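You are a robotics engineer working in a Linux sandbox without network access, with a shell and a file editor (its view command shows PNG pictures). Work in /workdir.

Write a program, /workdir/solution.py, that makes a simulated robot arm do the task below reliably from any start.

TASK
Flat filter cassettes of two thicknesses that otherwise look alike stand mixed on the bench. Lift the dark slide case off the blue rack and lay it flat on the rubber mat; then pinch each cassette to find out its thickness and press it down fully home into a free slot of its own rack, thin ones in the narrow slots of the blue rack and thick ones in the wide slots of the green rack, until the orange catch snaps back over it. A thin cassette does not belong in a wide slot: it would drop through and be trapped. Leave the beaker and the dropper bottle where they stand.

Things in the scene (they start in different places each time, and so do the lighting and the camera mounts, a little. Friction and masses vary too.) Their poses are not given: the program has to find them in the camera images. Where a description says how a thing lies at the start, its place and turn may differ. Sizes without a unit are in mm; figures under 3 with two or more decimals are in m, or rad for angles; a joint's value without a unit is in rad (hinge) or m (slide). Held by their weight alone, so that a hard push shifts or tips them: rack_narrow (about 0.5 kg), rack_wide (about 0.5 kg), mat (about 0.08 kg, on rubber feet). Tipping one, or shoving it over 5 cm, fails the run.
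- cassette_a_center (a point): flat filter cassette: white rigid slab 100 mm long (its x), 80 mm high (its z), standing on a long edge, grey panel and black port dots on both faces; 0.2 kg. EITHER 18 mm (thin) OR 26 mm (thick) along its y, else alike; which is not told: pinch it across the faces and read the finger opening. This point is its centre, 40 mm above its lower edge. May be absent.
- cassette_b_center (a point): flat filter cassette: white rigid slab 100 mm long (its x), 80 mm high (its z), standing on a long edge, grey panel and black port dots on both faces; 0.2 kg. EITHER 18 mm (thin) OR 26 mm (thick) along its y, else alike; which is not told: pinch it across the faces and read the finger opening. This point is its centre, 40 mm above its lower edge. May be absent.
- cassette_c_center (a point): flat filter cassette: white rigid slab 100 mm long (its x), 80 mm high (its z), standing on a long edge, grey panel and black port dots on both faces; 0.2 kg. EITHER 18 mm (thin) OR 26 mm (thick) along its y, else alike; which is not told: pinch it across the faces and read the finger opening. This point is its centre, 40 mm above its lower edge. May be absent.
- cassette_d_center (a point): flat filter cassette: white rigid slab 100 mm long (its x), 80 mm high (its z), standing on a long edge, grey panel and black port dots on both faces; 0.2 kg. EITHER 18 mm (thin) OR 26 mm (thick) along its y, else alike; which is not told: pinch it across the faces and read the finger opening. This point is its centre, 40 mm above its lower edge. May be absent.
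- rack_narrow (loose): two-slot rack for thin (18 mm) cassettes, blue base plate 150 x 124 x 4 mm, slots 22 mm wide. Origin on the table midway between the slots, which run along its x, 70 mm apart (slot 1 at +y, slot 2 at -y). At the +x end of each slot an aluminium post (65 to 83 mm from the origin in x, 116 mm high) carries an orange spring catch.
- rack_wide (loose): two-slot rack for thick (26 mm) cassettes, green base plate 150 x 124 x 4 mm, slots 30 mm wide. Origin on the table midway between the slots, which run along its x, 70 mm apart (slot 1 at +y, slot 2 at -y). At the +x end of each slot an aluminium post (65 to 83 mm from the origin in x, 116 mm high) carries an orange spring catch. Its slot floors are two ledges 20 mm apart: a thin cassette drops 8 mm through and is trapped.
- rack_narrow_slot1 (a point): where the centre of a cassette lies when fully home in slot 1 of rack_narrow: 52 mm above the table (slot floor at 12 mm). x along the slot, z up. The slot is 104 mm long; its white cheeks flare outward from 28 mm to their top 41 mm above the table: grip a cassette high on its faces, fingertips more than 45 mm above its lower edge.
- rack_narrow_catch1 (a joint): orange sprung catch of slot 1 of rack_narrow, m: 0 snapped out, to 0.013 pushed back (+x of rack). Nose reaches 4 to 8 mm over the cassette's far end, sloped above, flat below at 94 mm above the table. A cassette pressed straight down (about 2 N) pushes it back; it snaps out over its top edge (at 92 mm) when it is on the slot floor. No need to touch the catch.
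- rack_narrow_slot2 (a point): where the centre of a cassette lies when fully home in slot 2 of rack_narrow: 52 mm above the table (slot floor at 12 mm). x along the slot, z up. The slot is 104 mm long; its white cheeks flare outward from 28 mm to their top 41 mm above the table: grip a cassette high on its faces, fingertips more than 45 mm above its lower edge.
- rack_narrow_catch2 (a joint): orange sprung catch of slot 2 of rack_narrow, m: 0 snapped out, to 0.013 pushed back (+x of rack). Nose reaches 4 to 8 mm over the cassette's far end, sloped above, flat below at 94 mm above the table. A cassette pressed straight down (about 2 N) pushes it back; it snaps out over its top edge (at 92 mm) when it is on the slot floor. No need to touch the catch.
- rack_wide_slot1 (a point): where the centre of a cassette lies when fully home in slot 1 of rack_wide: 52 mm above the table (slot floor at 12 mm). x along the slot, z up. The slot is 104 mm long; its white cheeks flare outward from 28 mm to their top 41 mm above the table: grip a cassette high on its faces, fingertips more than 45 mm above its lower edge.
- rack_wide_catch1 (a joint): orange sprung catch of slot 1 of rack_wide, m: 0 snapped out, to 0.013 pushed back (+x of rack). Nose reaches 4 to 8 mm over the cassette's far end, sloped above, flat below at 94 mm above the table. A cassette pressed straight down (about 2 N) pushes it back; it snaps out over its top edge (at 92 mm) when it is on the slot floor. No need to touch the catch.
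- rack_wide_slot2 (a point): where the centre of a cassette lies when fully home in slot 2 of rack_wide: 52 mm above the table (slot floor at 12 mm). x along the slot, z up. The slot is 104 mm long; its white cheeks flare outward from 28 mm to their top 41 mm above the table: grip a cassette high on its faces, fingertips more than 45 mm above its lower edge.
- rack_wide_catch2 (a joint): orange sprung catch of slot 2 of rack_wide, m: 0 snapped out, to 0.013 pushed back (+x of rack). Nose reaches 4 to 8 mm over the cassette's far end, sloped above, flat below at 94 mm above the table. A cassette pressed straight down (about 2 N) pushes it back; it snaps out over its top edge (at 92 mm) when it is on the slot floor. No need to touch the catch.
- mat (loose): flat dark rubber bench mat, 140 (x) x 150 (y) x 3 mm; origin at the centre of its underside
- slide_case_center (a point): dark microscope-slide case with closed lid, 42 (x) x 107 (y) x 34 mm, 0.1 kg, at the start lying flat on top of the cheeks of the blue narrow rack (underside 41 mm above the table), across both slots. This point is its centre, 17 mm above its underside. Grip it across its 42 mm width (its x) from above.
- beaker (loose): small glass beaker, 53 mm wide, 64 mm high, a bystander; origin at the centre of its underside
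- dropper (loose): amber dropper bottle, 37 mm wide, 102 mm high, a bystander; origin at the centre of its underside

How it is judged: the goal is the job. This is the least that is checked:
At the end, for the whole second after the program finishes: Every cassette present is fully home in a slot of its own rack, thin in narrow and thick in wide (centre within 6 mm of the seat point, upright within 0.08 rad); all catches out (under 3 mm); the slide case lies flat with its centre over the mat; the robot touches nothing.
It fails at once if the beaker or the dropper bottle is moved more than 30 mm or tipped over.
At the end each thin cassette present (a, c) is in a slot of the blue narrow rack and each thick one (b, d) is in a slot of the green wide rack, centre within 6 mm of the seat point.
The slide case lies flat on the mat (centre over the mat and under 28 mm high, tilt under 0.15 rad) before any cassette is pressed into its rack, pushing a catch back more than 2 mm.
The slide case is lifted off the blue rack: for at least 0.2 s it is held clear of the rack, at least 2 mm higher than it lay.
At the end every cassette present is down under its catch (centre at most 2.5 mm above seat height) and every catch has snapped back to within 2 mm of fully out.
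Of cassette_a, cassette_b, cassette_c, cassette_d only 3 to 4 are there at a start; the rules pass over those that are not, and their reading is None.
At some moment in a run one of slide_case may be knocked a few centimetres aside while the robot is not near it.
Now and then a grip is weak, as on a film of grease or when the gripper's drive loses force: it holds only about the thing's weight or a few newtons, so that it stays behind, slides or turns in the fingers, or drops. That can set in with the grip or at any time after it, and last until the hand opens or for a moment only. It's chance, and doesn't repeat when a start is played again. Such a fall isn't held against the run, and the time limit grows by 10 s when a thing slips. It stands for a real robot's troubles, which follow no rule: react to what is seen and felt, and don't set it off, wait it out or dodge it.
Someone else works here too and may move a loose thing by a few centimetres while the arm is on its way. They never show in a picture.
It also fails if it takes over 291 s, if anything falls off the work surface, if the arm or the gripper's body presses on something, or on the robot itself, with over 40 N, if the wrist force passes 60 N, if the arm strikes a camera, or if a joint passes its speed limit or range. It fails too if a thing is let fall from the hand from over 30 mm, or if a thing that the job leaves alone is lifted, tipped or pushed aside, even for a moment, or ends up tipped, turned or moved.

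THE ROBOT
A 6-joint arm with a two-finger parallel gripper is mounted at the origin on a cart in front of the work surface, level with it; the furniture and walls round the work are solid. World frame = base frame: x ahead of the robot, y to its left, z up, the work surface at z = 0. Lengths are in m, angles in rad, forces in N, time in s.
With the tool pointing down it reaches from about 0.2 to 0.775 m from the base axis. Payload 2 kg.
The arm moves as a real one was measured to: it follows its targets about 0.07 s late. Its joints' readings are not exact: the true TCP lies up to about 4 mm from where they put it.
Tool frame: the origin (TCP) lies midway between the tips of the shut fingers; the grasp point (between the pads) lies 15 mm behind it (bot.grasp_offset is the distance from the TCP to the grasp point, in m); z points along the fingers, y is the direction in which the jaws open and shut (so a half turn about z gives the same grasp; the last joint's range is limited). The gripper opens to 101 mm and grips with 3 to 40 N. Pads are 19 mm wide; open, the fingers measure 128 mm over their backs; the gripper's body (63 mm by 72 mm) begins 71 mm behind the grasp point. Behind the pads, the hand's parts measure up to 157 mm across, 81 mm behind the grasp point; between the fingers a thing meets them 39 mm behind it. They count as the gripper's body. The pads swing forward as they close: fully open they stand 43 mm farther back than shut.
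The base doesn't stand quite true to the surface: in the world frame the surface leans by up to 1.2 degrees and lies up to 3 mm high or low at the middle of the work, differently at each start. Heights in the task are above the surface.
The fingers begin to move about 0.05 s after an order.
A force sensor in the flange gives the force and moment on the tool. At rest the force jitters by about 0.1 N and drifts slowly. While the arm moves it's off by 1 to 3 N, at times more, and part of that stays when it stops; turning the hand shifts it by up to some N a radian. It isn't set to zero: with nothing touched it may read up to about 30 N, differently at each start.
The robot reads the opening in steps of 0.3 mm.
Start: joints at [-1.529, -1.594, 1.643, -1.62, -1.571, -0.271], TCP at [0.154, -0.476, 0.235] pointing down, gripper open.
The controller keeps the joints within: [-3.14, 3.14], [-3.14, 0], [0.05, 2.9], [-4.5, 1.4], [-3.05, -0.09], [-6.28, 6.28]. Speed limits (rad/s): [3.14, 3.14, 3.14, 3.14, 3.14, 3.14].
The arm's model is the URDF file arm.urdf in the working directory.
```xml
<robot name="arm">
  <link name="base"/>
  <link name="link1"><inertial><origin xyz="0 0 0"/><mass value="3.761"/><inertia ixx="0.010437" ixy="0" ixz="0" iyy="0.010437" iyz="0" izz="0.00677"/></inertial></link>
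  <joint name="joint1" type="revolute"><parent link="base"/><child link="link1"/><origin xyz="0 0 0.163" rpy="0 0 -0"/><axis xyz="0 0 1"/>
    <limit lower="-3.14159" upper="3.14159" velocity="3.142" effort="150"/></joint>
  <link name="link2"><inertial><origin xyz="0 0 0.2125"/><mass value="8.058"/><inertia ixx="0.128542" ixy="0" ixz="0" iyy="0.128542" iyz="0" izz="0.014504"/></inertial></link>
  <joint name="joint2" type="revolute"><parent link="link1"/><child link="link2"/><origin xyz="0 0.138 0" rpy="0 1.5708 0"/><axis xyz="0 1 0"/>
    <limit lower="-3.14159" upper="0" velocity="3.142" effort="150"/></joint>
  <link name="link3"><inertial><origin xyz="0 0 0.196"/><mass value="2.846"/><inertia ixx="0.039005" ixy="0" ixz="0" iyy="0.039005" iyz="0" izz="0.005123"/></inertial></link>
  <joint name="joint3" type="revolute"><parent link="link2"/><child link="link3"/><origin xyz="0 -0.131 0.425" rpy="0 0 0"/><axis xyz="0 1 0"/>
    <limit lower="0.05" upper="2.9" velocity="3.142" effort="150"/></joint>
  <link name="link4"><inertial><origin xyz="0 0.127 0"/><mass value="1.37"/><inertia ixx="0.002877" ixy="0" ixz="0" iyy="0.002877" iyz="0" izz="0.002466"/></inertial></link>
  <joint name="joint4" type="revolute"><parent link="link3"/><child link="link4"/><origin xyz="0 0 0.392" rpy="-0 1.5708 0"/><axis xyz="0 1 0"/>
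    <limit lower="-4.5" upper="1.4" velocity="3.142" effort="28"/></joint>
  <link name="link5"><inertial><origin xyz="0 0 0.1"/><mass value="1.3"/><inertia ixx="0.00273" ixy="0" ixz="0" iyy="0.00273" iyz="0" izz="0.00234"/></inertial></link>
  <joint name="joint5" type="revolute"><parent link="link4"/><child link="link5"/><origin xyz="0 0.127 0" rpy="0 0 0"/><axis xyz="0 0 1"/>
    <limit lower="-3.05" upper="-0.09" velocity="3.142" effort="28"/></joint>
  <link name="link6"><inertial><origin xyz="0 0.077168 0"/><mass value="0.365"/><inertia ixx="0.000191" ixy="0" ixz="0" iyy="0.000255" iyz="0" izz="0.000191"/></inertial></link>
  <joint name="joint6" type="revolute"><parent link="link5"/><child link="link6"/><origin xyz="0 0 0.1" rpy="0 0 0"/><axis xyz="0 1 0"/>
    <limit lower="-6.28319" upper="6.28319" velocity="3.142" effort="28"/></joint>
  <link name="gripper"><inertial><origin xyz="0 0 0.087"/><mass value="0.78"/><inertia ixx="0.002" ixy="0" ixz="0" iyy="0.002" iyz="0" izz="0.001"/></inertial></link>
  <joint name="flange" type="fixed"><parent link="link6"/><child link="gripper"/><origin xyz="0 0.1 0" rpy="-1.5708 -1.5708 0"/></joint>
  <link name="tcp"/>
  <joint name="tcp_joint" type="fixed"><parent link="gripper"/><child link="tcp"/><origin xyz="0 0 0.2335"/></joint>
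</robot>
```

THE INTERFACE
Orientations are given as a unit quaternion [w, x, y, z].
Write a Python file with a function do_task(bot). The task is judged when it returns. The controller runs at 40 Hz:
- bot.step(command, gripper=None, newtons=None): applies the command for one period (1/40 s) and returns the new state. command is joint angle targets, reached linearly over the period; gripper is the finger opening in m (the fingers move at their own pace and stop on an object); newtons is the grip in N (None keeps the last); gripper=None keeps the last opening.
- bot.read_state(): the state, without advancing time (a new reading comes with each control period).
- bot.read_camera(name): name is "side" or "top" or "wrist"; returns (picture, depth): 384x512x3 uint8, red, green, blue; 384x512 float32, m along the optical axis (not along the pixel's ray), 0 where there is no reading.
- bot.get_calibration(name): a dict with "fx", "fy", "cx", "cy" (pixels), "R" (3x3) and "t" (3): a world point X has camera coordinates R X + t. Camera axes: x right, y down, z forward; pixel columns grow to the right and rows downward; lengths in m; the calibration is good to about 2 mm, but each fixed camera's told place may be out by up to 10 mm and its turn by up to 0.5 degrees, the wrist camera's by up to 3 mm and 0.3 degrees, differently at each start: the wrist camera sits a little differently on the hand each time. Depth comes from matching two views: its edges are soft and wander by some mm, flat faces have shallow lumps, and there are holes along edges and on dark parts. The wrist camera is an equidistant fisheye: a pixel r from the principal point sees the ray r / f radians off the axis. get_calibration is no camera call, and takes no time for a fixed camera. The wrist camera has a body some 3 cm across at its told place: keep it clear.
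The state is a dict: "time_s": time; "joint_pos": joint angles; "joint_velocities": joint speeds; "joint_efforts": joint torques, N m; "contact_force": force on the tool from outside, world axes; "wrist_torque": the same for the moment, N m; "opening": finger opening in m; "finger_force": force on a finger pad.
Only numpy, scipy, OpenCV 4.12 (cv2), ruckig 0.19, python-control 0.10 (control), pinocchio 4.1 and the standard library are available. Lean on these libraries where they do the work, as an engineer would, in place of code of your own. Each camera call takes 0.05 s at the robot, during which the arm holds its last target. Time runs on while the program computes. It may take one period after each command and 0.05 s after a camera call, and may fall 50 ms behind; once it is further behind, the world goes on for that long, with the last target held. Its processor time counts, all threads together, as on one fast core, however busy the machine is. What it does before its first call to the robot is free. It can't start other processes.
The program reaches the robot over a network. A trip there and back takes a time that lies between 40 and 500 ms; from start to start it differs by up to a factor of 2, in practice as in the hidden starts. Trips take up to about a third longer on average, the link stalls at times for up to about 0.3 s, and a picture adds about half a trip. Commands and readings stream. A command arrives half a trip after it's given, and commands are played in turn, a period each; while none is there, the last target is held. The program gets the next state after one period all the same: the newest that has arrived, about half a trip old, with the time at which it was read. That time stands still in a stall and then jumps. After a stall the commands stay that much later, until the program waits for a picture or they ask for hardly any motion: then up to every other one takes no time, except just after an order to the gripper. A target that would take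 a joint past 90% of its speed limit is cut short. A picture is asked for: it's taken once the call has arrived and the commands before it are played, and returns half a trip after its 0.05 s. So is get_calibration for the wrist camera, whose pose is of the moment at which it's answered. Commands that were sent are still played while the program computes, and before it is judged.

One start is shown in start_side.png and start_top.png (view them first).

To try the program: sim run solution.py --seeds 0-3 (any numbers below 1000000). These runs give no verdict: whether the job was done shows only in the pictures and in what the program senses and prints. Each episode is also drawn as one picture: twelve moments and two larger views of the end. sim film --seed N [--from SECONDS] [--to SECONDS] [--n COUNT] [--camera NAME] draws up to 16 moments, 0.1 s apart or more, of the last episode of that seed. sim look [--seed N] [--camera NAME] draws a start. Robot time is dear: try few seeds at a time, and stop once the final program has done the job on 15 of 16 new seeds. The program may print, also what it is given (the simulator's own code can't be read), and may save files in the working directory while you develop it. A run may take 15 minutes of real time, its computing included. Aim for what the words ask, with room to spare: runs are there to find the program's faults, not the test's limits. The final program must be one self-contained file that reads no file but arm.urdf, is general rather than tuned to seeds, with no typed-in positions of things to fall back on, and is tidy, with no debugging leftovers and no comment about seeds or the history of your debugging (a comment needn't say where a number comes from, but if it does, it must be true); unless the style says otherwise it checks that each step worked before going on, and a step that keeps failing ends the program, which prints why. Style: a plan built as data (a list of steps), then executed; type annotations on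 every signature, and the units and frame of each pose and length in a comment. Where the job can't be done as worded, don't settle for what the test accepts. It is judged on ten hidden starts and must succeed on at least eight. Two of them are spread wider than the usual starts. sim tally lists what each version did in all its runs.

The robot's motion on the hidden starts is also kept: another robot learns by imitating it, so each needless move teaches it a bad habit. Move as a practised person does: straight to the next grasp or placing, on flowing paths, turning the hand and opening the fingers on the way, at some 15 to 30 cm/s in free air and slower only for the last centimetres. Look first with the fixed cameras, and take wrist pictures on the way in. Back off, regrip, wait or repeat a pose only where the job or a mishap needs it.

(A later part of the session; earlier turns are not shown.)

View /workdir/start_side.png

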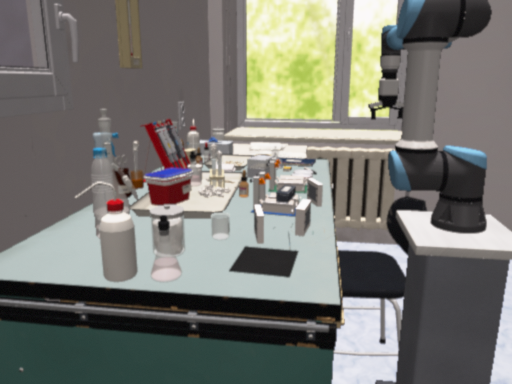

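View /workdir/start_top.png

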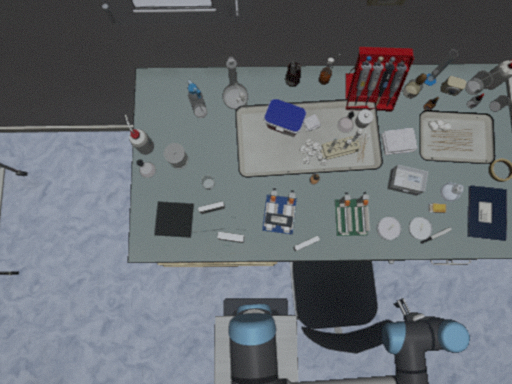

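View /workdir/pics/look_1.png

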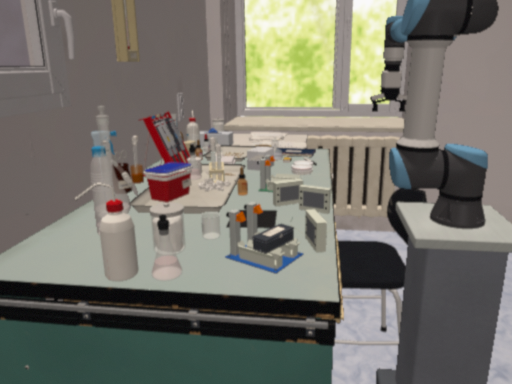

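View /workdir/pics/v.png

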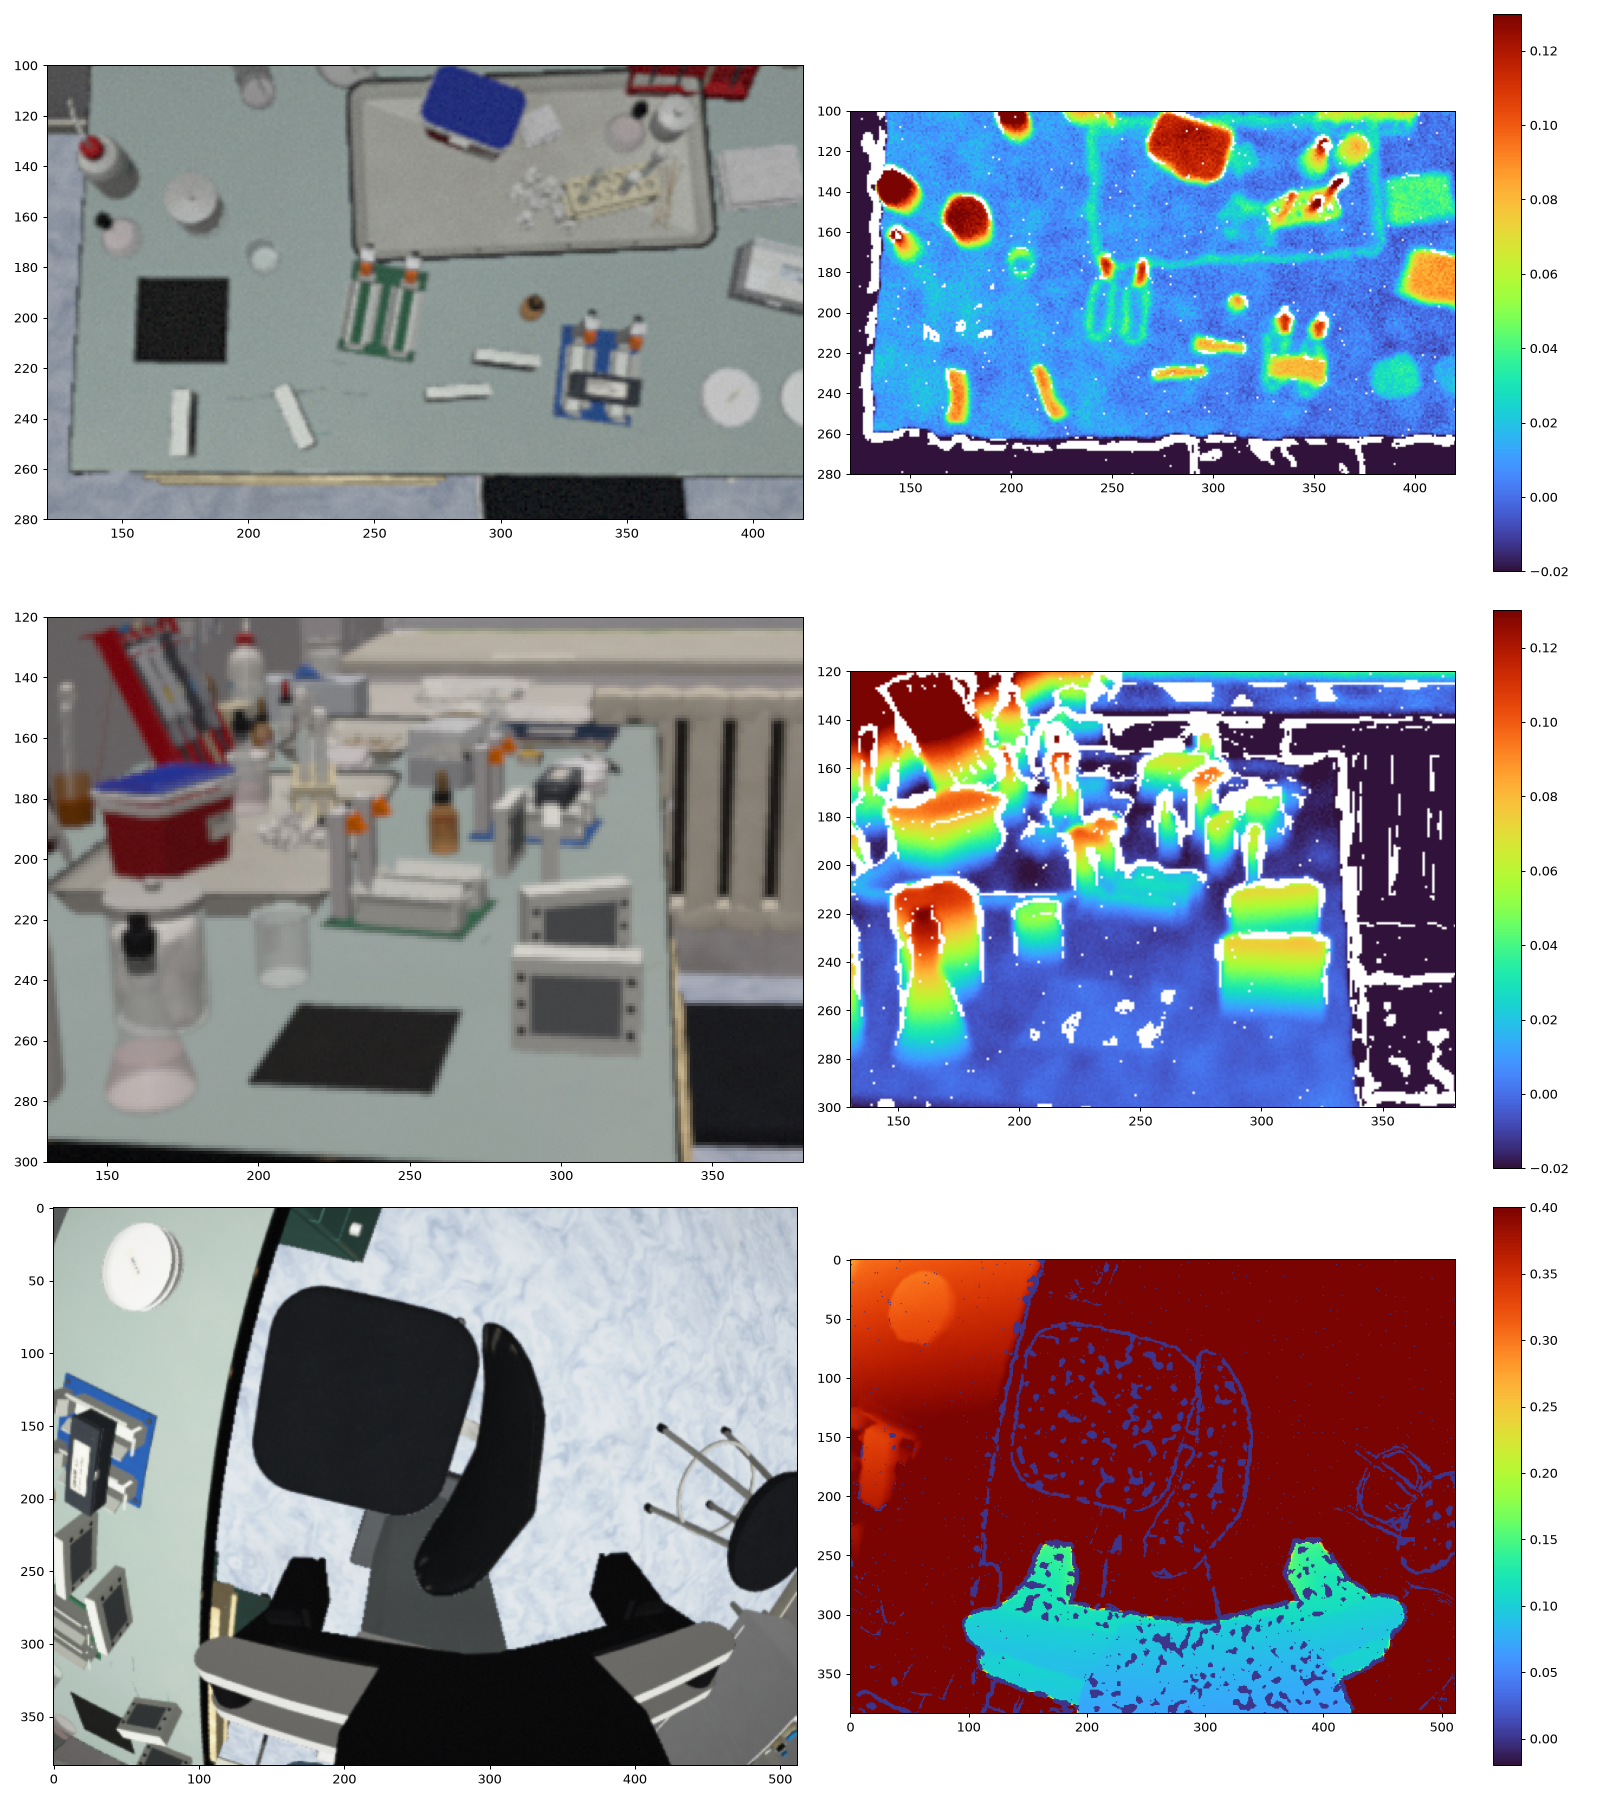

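```bash
cd /workdir; for s in $(seq 1 24); do sim look --seed $s --camera top >/dev/null; ls pics | tr '\n' ' ' >/dev/null; done; ls pics; cat > dev/k.py <<'E'
import pickle,numpy as np,pinocchio as pin
np.set_printoptions(precision=4,suppress=True)
d=pickle.load(open('data/cap0.pkl','rb'))
m=pin.buildModelFromUrdf('arm.urdf');D=m.createData();pin.framesForwardKinematics(m,D,d['s']['joint_pos'])
T=D.oMf[m.getFrameId('tcp')].homogeneous;print(T)
c=d['wrist'][2];C=np.eye(4);C[:3,:3]=c['R'].T;C[:3,3]=-c['R'].T@c['t'];print(np.linalg.inv(T)@C)
for n in('top','side'):
    c=d[n][2];print(-c['R'].T@c['t'])
E
python dev/k.py
```

```text
look_1.png
look_10.png
look_11.png
look_12.png
look_13.png
look_14.png
look_15.png
look_16.png
look_17.png
look_18.png
look_19.png
look_2.png
look_20.png
look_21.png
look_22.png
look_23.png
look_24.png
look_25.png
look_3.png
look_4.png
look_5.png
look_6.png
look_7.png
look_8.png
look_9.png
v.png
[[ 0.3077 -0.9515 -0.      0.1539]
 [-0.9515 -0.3077  0.     -0.4757]
 [-0.      0.     -1.      0.235 ]
 [ 0.      0.      0.      1.    ]]
[[ 0.0002 -0.9178 -0.397   0.0903]
 [ 1.      0.0004 -0.0005 -0.0168]
 [ 0.0006 -0.397   0.9178 -0.1737]
 [ 0.      0.      0.      1.    ]]
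[ 0.3614 -0.0005  1.659 ]
[0.3941 1.257  0.4396]
```

```bash
cd /workdir; python -c "
import cv2,numpy as np
L=[cv2.imread(f'pics/look_{i}.png') for i in range(2,26)];print(L[0].shape)
L=[cv2.resize(a[140:275,120:420],None,fx=2,fy=2,interpolation=cv2.INTER_CUBIC) for a in L]
cv2.imwrite('pics/v.png',np.vstack([np.hstack(L[i:i+3]) for i in range(0,24,3)]))"; rm pics/look*
```

View /workdir/pics/v.png

```text
(384, 512, 3)
```

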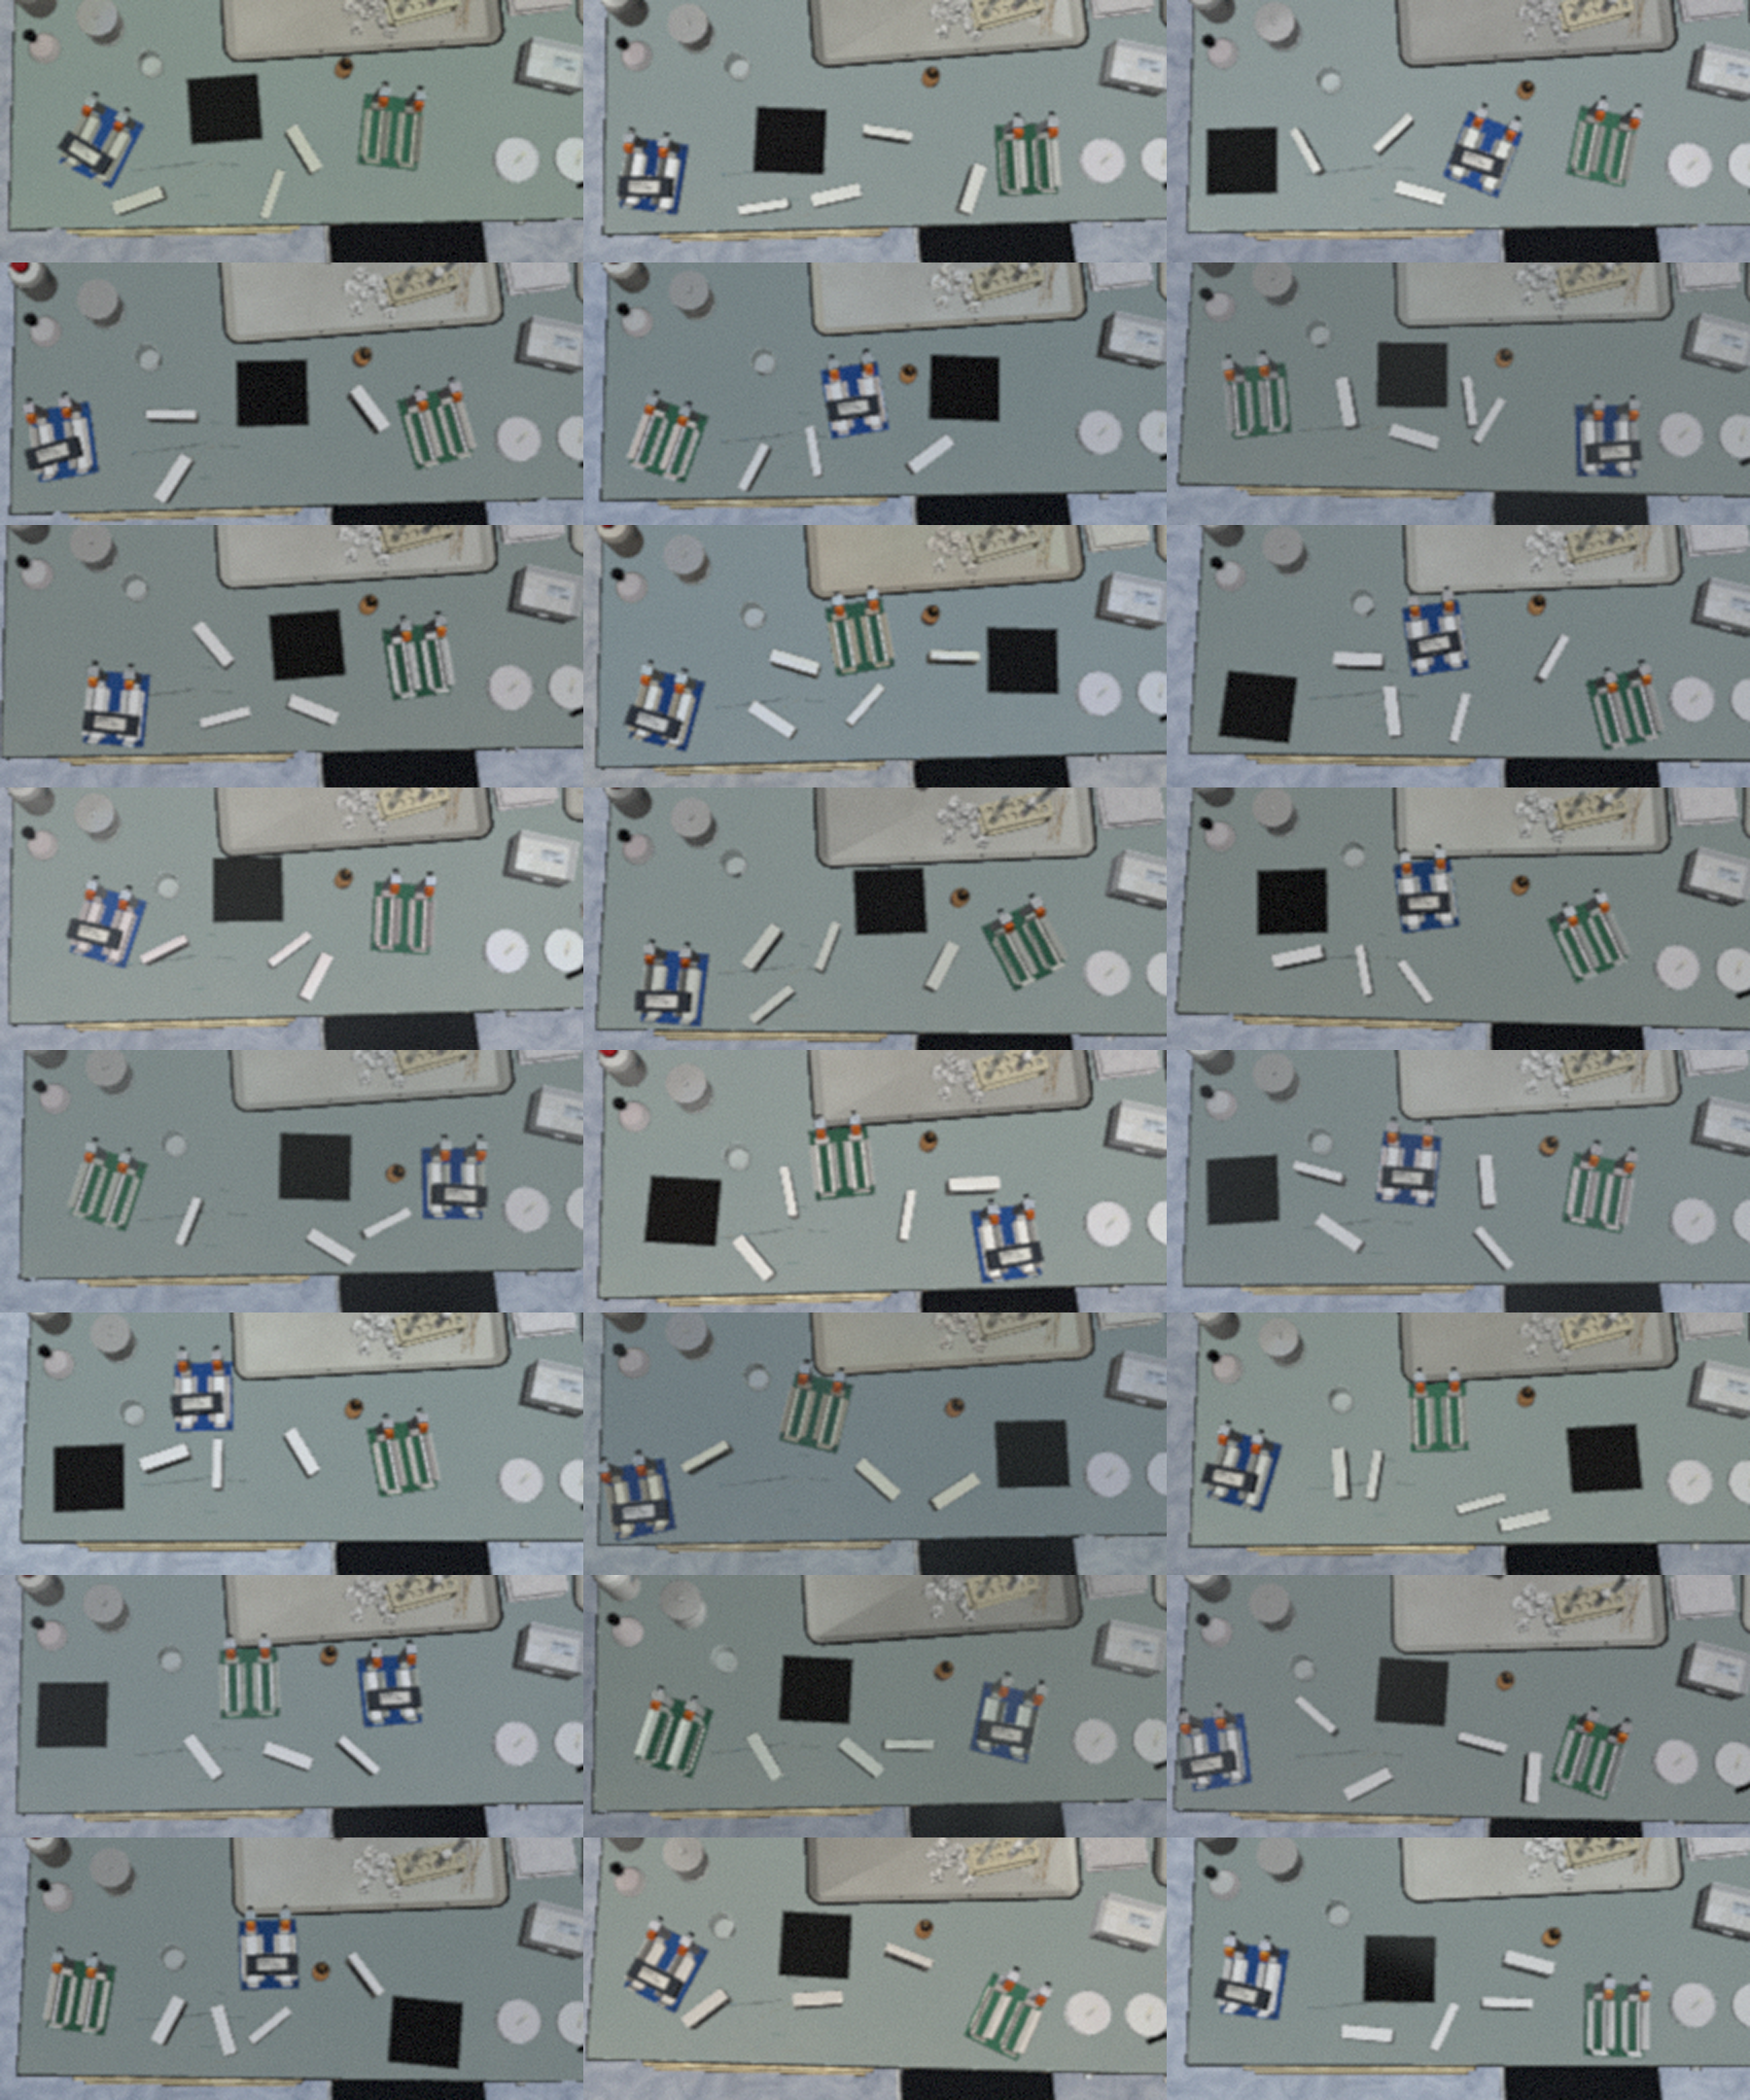

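```bash
cd /workdir; cat > dev/cap.py <<'E'
import numpy as np, pickle, os, time
def do_task(bot):
    d={}
    for n in ("top","side"):
        c=bot.get_calibration(n); im,dp=bot.read_camera(n)
        d[n]=(im,dp,c)
    d['s']=bot.read_state(); print(d['s']['time_s'])
    pickle.dump(d,open(f'/workdir/data/top_{time.time_ns()}.pkl','wb'))
E
sim run dev/cap.py --seeds 1-20 | grep -v -e peaks -e printed | tr '\n' ' '; ls data pics
```

```text
seed 1: ran (1.56 s)     0.225 seed 2: ran (1.69 s)     0.3583 seed 3: ran (1.55 s)     0.225 seed 4: ran (1.57 s)     0.25 seed 5: ran (1.8 s)     0.4667 seed 6: ran (1.62 s)     0.2917 seed 7: ran (1.62 s)     0.2833 seed 8: ran (1.57 s)     0.2417 seed 9: ran (1.6 s)     0.2667 seed 10: ran (1.55 s)     0.225 seed 11: ran (1.61 s)     0.275 seed 12: ran (1.62 s)     0.2917 seed 13: ran (1.55 s)     0.225 seed 14: ran (1.53 s)     0.2167 seed 15: ran (1.57 s)     0.2417 seed 16: ran (1.55 s)     0.225 seed 17: ran (1.65 s)     0.3167 seed 18: ran (1.57 s)     0.2417 seed 19: ran (1.71 s)     0.375 seed 20: ran (1.62 s)     0.2917 20 run data:
cap0.pkl
top_1799214378444906987.pkl
top_1799214378587212056.pkl
top_1799214378766545179.pkl
top_1799214378823373731.pkl
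top_1799214382458804520.pkl
top_1799214382600678121.pkl
top_1799214382638759627.pkl
top_1799214382789319544.pkl
top_1799214386416215244.pkl
top_1799214386429210722.pkl
top_1799214386478113487.pkl
top_1799214386482796076.pkl
top_1799214390571589469.pkl
top_1799214390610302562.pkl
top_1799214390919993530.pkl
top_1799214391537897759.pkl
top_1799214394277411417.pkl
top_1799214394548192404.pkl
top_1799214394821695305.pkl
top_1799214395949625940.pkl

pics:
v.png
```

```bash
cd /workdir; cat > dev/v2.py <<'E'
import pickle,numpy as np,cv2,sys,glob
import matplotlib; matplotlib.use('Agg'); import matplotlib.pyplot as plt
fs=sorted(glob.glob('data/top_*'))[:6]
fig,a=plt.subplots(6,3,figsize=(21,18))
for i,f in enumerate(fs):
    im,dp,c=pickle.load(open(f,'rb'))['top']
    hsv=cv2.cvtColor(cv2.GaussianBlur(im,(3,3),0),cv2.COLOR_RGB2HSV)
    v,u=np.mgrid[:384,:512]
    x=(u-c['cx'])/c['fx'];y=(v-c['cy'])/c['fy']
    P=(np.dstack([x*dp,y*dp,dp])-c['t'])@c['R']
    m=(dp>0)&(abs(P[...,2])<.04)&(np.hypot(P[...,0],P[...,1])<.8)&(P[...,0]>.2)
    Q=P[m];k=np.ones(len(Q),bool)
    for t in(.02,.01,.006,.005):
        A=np.c_[Q[:,:2],np.ones(len(Q))];w=np.linalg.lstsq(A[k],Q[k,2],rcond=None)[0];r=Q[:,2]-A@w;k=abs(r)<t
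    print(w,r[k].std())
    z=P[...,2]-P[...,:2]@w[:2]-w[2]; z[dp==0]=np.nan
    a[i,0].imshow(im);a[i,1].imshow(z,vmin=-.02,vmax=.13,cmap='turbo');a[i,2].imshow(hsv[...,1],cmap='turbo',vmin=0,vmax=255)
    for k in a[i]: k.set_xlim(120,400);k.set_ylim(270,150)
plt.tight_layout();plt.savefig('pics/v.png',dpi=90)
E
python dev/v2.py
```

View /workdir/pics/v.png

```text
[ 0.02304178 -0.00221804 -0.00837542] 0.0027065575519870586
[-0.01392061  0.0051773   0.00692026] 0.0027263854474530356
[ 0.00889743  0.01772427 -0.00474502] 0.002704184895404787
[-0.00794832 -0.00333223  0.00586595] 0.0027006654789764667
[ 0.0009921   0.01746899 -0.00354105] 0.002729464093625318
[ 0.0190407   0.01347373 -0.01099096] 0.002721113166310013
```

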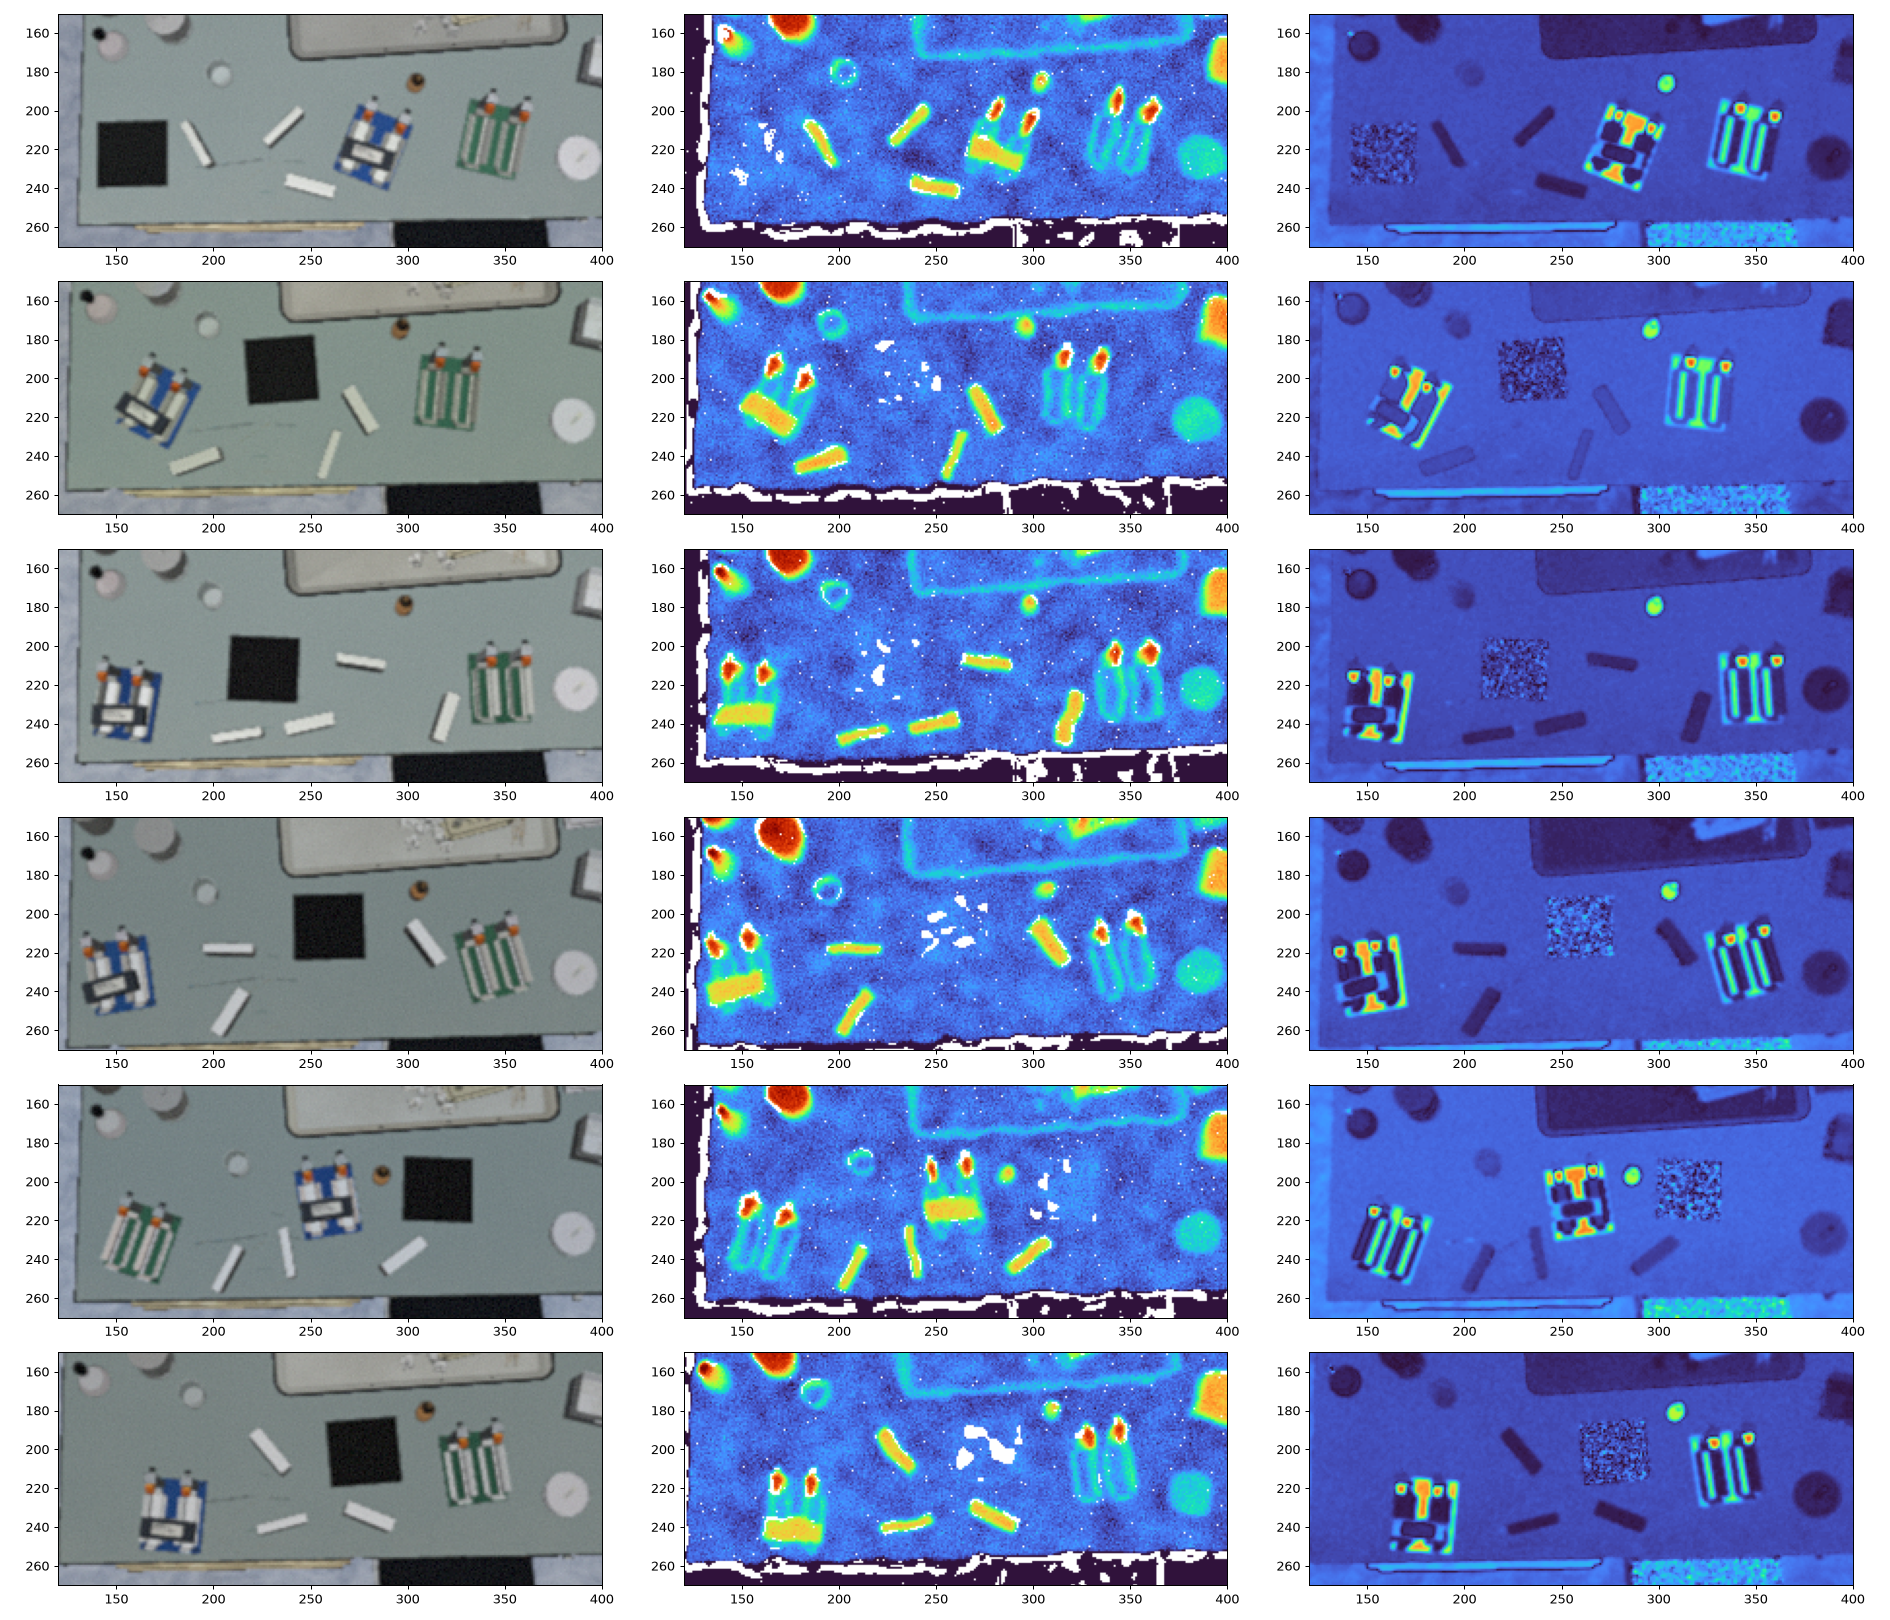

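```bash
cd /workdir; cat > dev/tour.py <<'E'
import numpy as np, pickle, pinocchio as pin
from scipy.spatial.transform import Rotation as Ro
m=pin.buildModelFromUrdf('arm.urdf');D=m.createData();F=m.getFrameId('tcp')
def fk(q): pin.framesForwardKinematics(m,D,q); return D.oMf[F].homogeneous.copy()
def ik(T,q):
    for i in range(10):
        e=pin.log6(pin.SE3(np.linalg.inv(fk(q))@T)).vector
        if np.abs(e).max()<1e-6: break
        q=q+np.linalg.solve(pin.computeFrameJacobian(m,D,q,F),e)
    return q
def pose(p):
    T=np.eye(4);T[:3,:3]=Ro.from_euler('z',p[3]).as_matrix()@np.diag([1,-1,-1]);T[:3,3]=p[:3];return T
def do_task(bot):
    im,dp=bot.read_camera('top');c=bot.get_calibration('top')
    def px(u,v,z):
        o=-c['R'].T@c['t'];d=c['R'].T@[(u-c['cx'])/c['fx'],(v-c['cy'])/c['fy'],1];return (o+d*(z-o[2])/d[2])[:2]
    S={'q':bot.read_state()['joint_pos']};T=fk(S['q']);S['p']=np.r_[T[:3,3],np.arctan2(T[1,0],T[0,0])]
    log=[];pics=[]
    def step(**k): s=bot.step(S['q'],**k);log.append((S['q'],s));return s
    def go(p,v=.2,**k):
        p=np.array(p);a=S['p'];n=int(40*max(.5,1.5*np.linalg.norm(p[:3]-a[:3])/v,abs(p[3]-a[3])))
        for i in range(1,n+1):
            t=i/n;S['q']=ik(pose(a+(p-a)*t**3*(10-15*t+6*t*t)),S['q']);step(**k)
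        S['p']=p
    def snap():
        for i in range(6): step()
        im,dp=bot.read_camera('wrist');s=bot.read_state();c=bot.get_calibration('wrist');pics.append((im,dp,c,s,fk(s['joint_pos'])))
    b=px(340,224,0.01);g=px(253,197,0.01);k=px(283,229.5,.085);print(b,g,k)
    go([*b,.16,-np.pi/2]);snap()
    go([*b,.16,0]);snap()
    go([*g,.18,0]);snap()
    go([*g,.13,0]);snap()
    go([g[0]-.12,g[1],.13,0]);snap()
    go([g[0]-.03,g[1]+.02,.13,np.pi/2]);snap()
    go([*k,.13,np.pi/2+.05],gripper=.06);snap()
    go([*k,.06,np.pi/2+.05],v=.08);snap()
    for i in range(40): step(gripper=0,newtons=40)
    snap()
    go([*k,.19,np.pi/2+.05]);snap()
    go([g[0],g[1]+.035,.19,-.1]);snap()
    go([g[0],g[1]-.035,.19,-.1]);snap()
    pickle.dump((log,pics),open('/workdir/data/tour.pkl','wb'))
E
sim run dev/tour.py --seeds 0; python -c "
import pickle,cv2,numpy as np
np.set_printoptions(precision=4,suppress=True,linewidth=200)
log,p=pickle.load(open('data/tour.pkl','rb'))
cv2.imwrite('pics/v.png',np.vstack([np.hstack([x[0][...,::-1] for x in p[i:i+3]]) for i in range(0,12,3)]))
for im,dp,c,s,T in p:
    C=np.eye(4);C[:3,:3]=c['R'].T;C[:3,3]=-c['R'].T@c['t'];M=np.linalg.inv(T)@C;print(M[:3,3],M[:3,2],s['time_s'],s['opening'],s['finger_force'],s['contact_force'],s['wrist_torque'])
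"
```

View /workdir/pics/v.png

```text
seed 0: ran (22.55 s)
  peaks (forces smoothed over 0.04 s; joint_speed as a share of its limit): {'wrist_N': 5.86, 'joint_speed': 0.72}
  printed:
    [ 0.51801977 -0.33635791] [0.62886639 0.01421494] [ 0.48995581 -0.10171881]
seed 0 drawn, picture: /workdir/pics/film_22_0.png
1 run
[ 0.0903 -0.0168 -0.1737] [-0.397  -0.0005  0.9178] 3.3583 0.10065 0.0 [ 10.0398  13.2006 -24.6119] [ 0.5033 -0.1227  0.1504]
[ 0.0903 -0.0168 -0.1737] [-0.397  -0.0005  0.9178] 5.2667 0.10065 0.0 [ -2.9427   9.463  -24.2379] [0.0886 0.1568 0.0574]
[ 0.0903 -0.0168 -0.1737] [-0.397  -0.0005  0.9178] 8.3583 0.10065 0.0 [ -2.439    9.5794 -24.2593] [0.1028 0.1192 0.0699]
[ 0.0903 -0.0168 -0.1738] [-0.3968 -0.0005  0.9179] 9.2083 0.10065 0.0 [ -2.7228   9.6076 -23.9621] [0.1172 0.1274 0.0433]
[ 0.0903 -0.0168 -0.1737] [-0.397  -0.0005  0.9178] 10.4333 0.10065 0.0 [ -1.908    9.6044 -24.3271] [0.1122 0.1138 0.0265]
[ 0.0903 -0.0168 -0.1737] [-0.397  -0.0005  0.9178] 12.3083 0.10065 0.0 [  0.7596  -2.6646 -24.4005] [-0.1561 -0.2752  0.0248]
[ 0.0903 -0.0168 -0.1737] [-0.397  -0.0005  0.9178] 13.9417 0.06006 0.0 [  2.1115  -2.4154 -24.5185] [-0.1243 -0.3318  0.0242]
[ 0.0903 -0.0168 -0.1737] [-0.397  -0.0005  0.9178] 15.5917 0.06006 0.0 [  1.3329  -3.3408 -24.2612] [-0.171  -0.2858  0.0365]
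[ 0.0903 -0.0168 -0.1737] [-0.397  -0.0005  0.9178] 16.925 0.01683 30.325657725334167 [  0.8281  -2.7452 -22.0025] [-0.1418 -0.1163  0.023 ]
[ 0.0903 -0.0168 -0.1737] [-0.397  -0.0005  0.9178] 18.25 0.0165 38.934112787246704 [  1.721   -2.9213 -26.5466] [-0.1513 -0.3089  0.0178]
[ 0.0903 -0.0168 -0.1737] [-0.3969 -0.0005  0.9178] 20.3 0.0165 38.96760106086731 [ -2.3317  10.3146 -26.1135] [0.1489 0.1489 0.0475]
[ 0.0903 -0.0168 -0.1737] [-0.397  -0.0005  0.9178] 21.1833 0.0165 38.971842527389526 [ -2.1179  11.3957 -25.8931] [0.1709 0.1415 0.0669]
```

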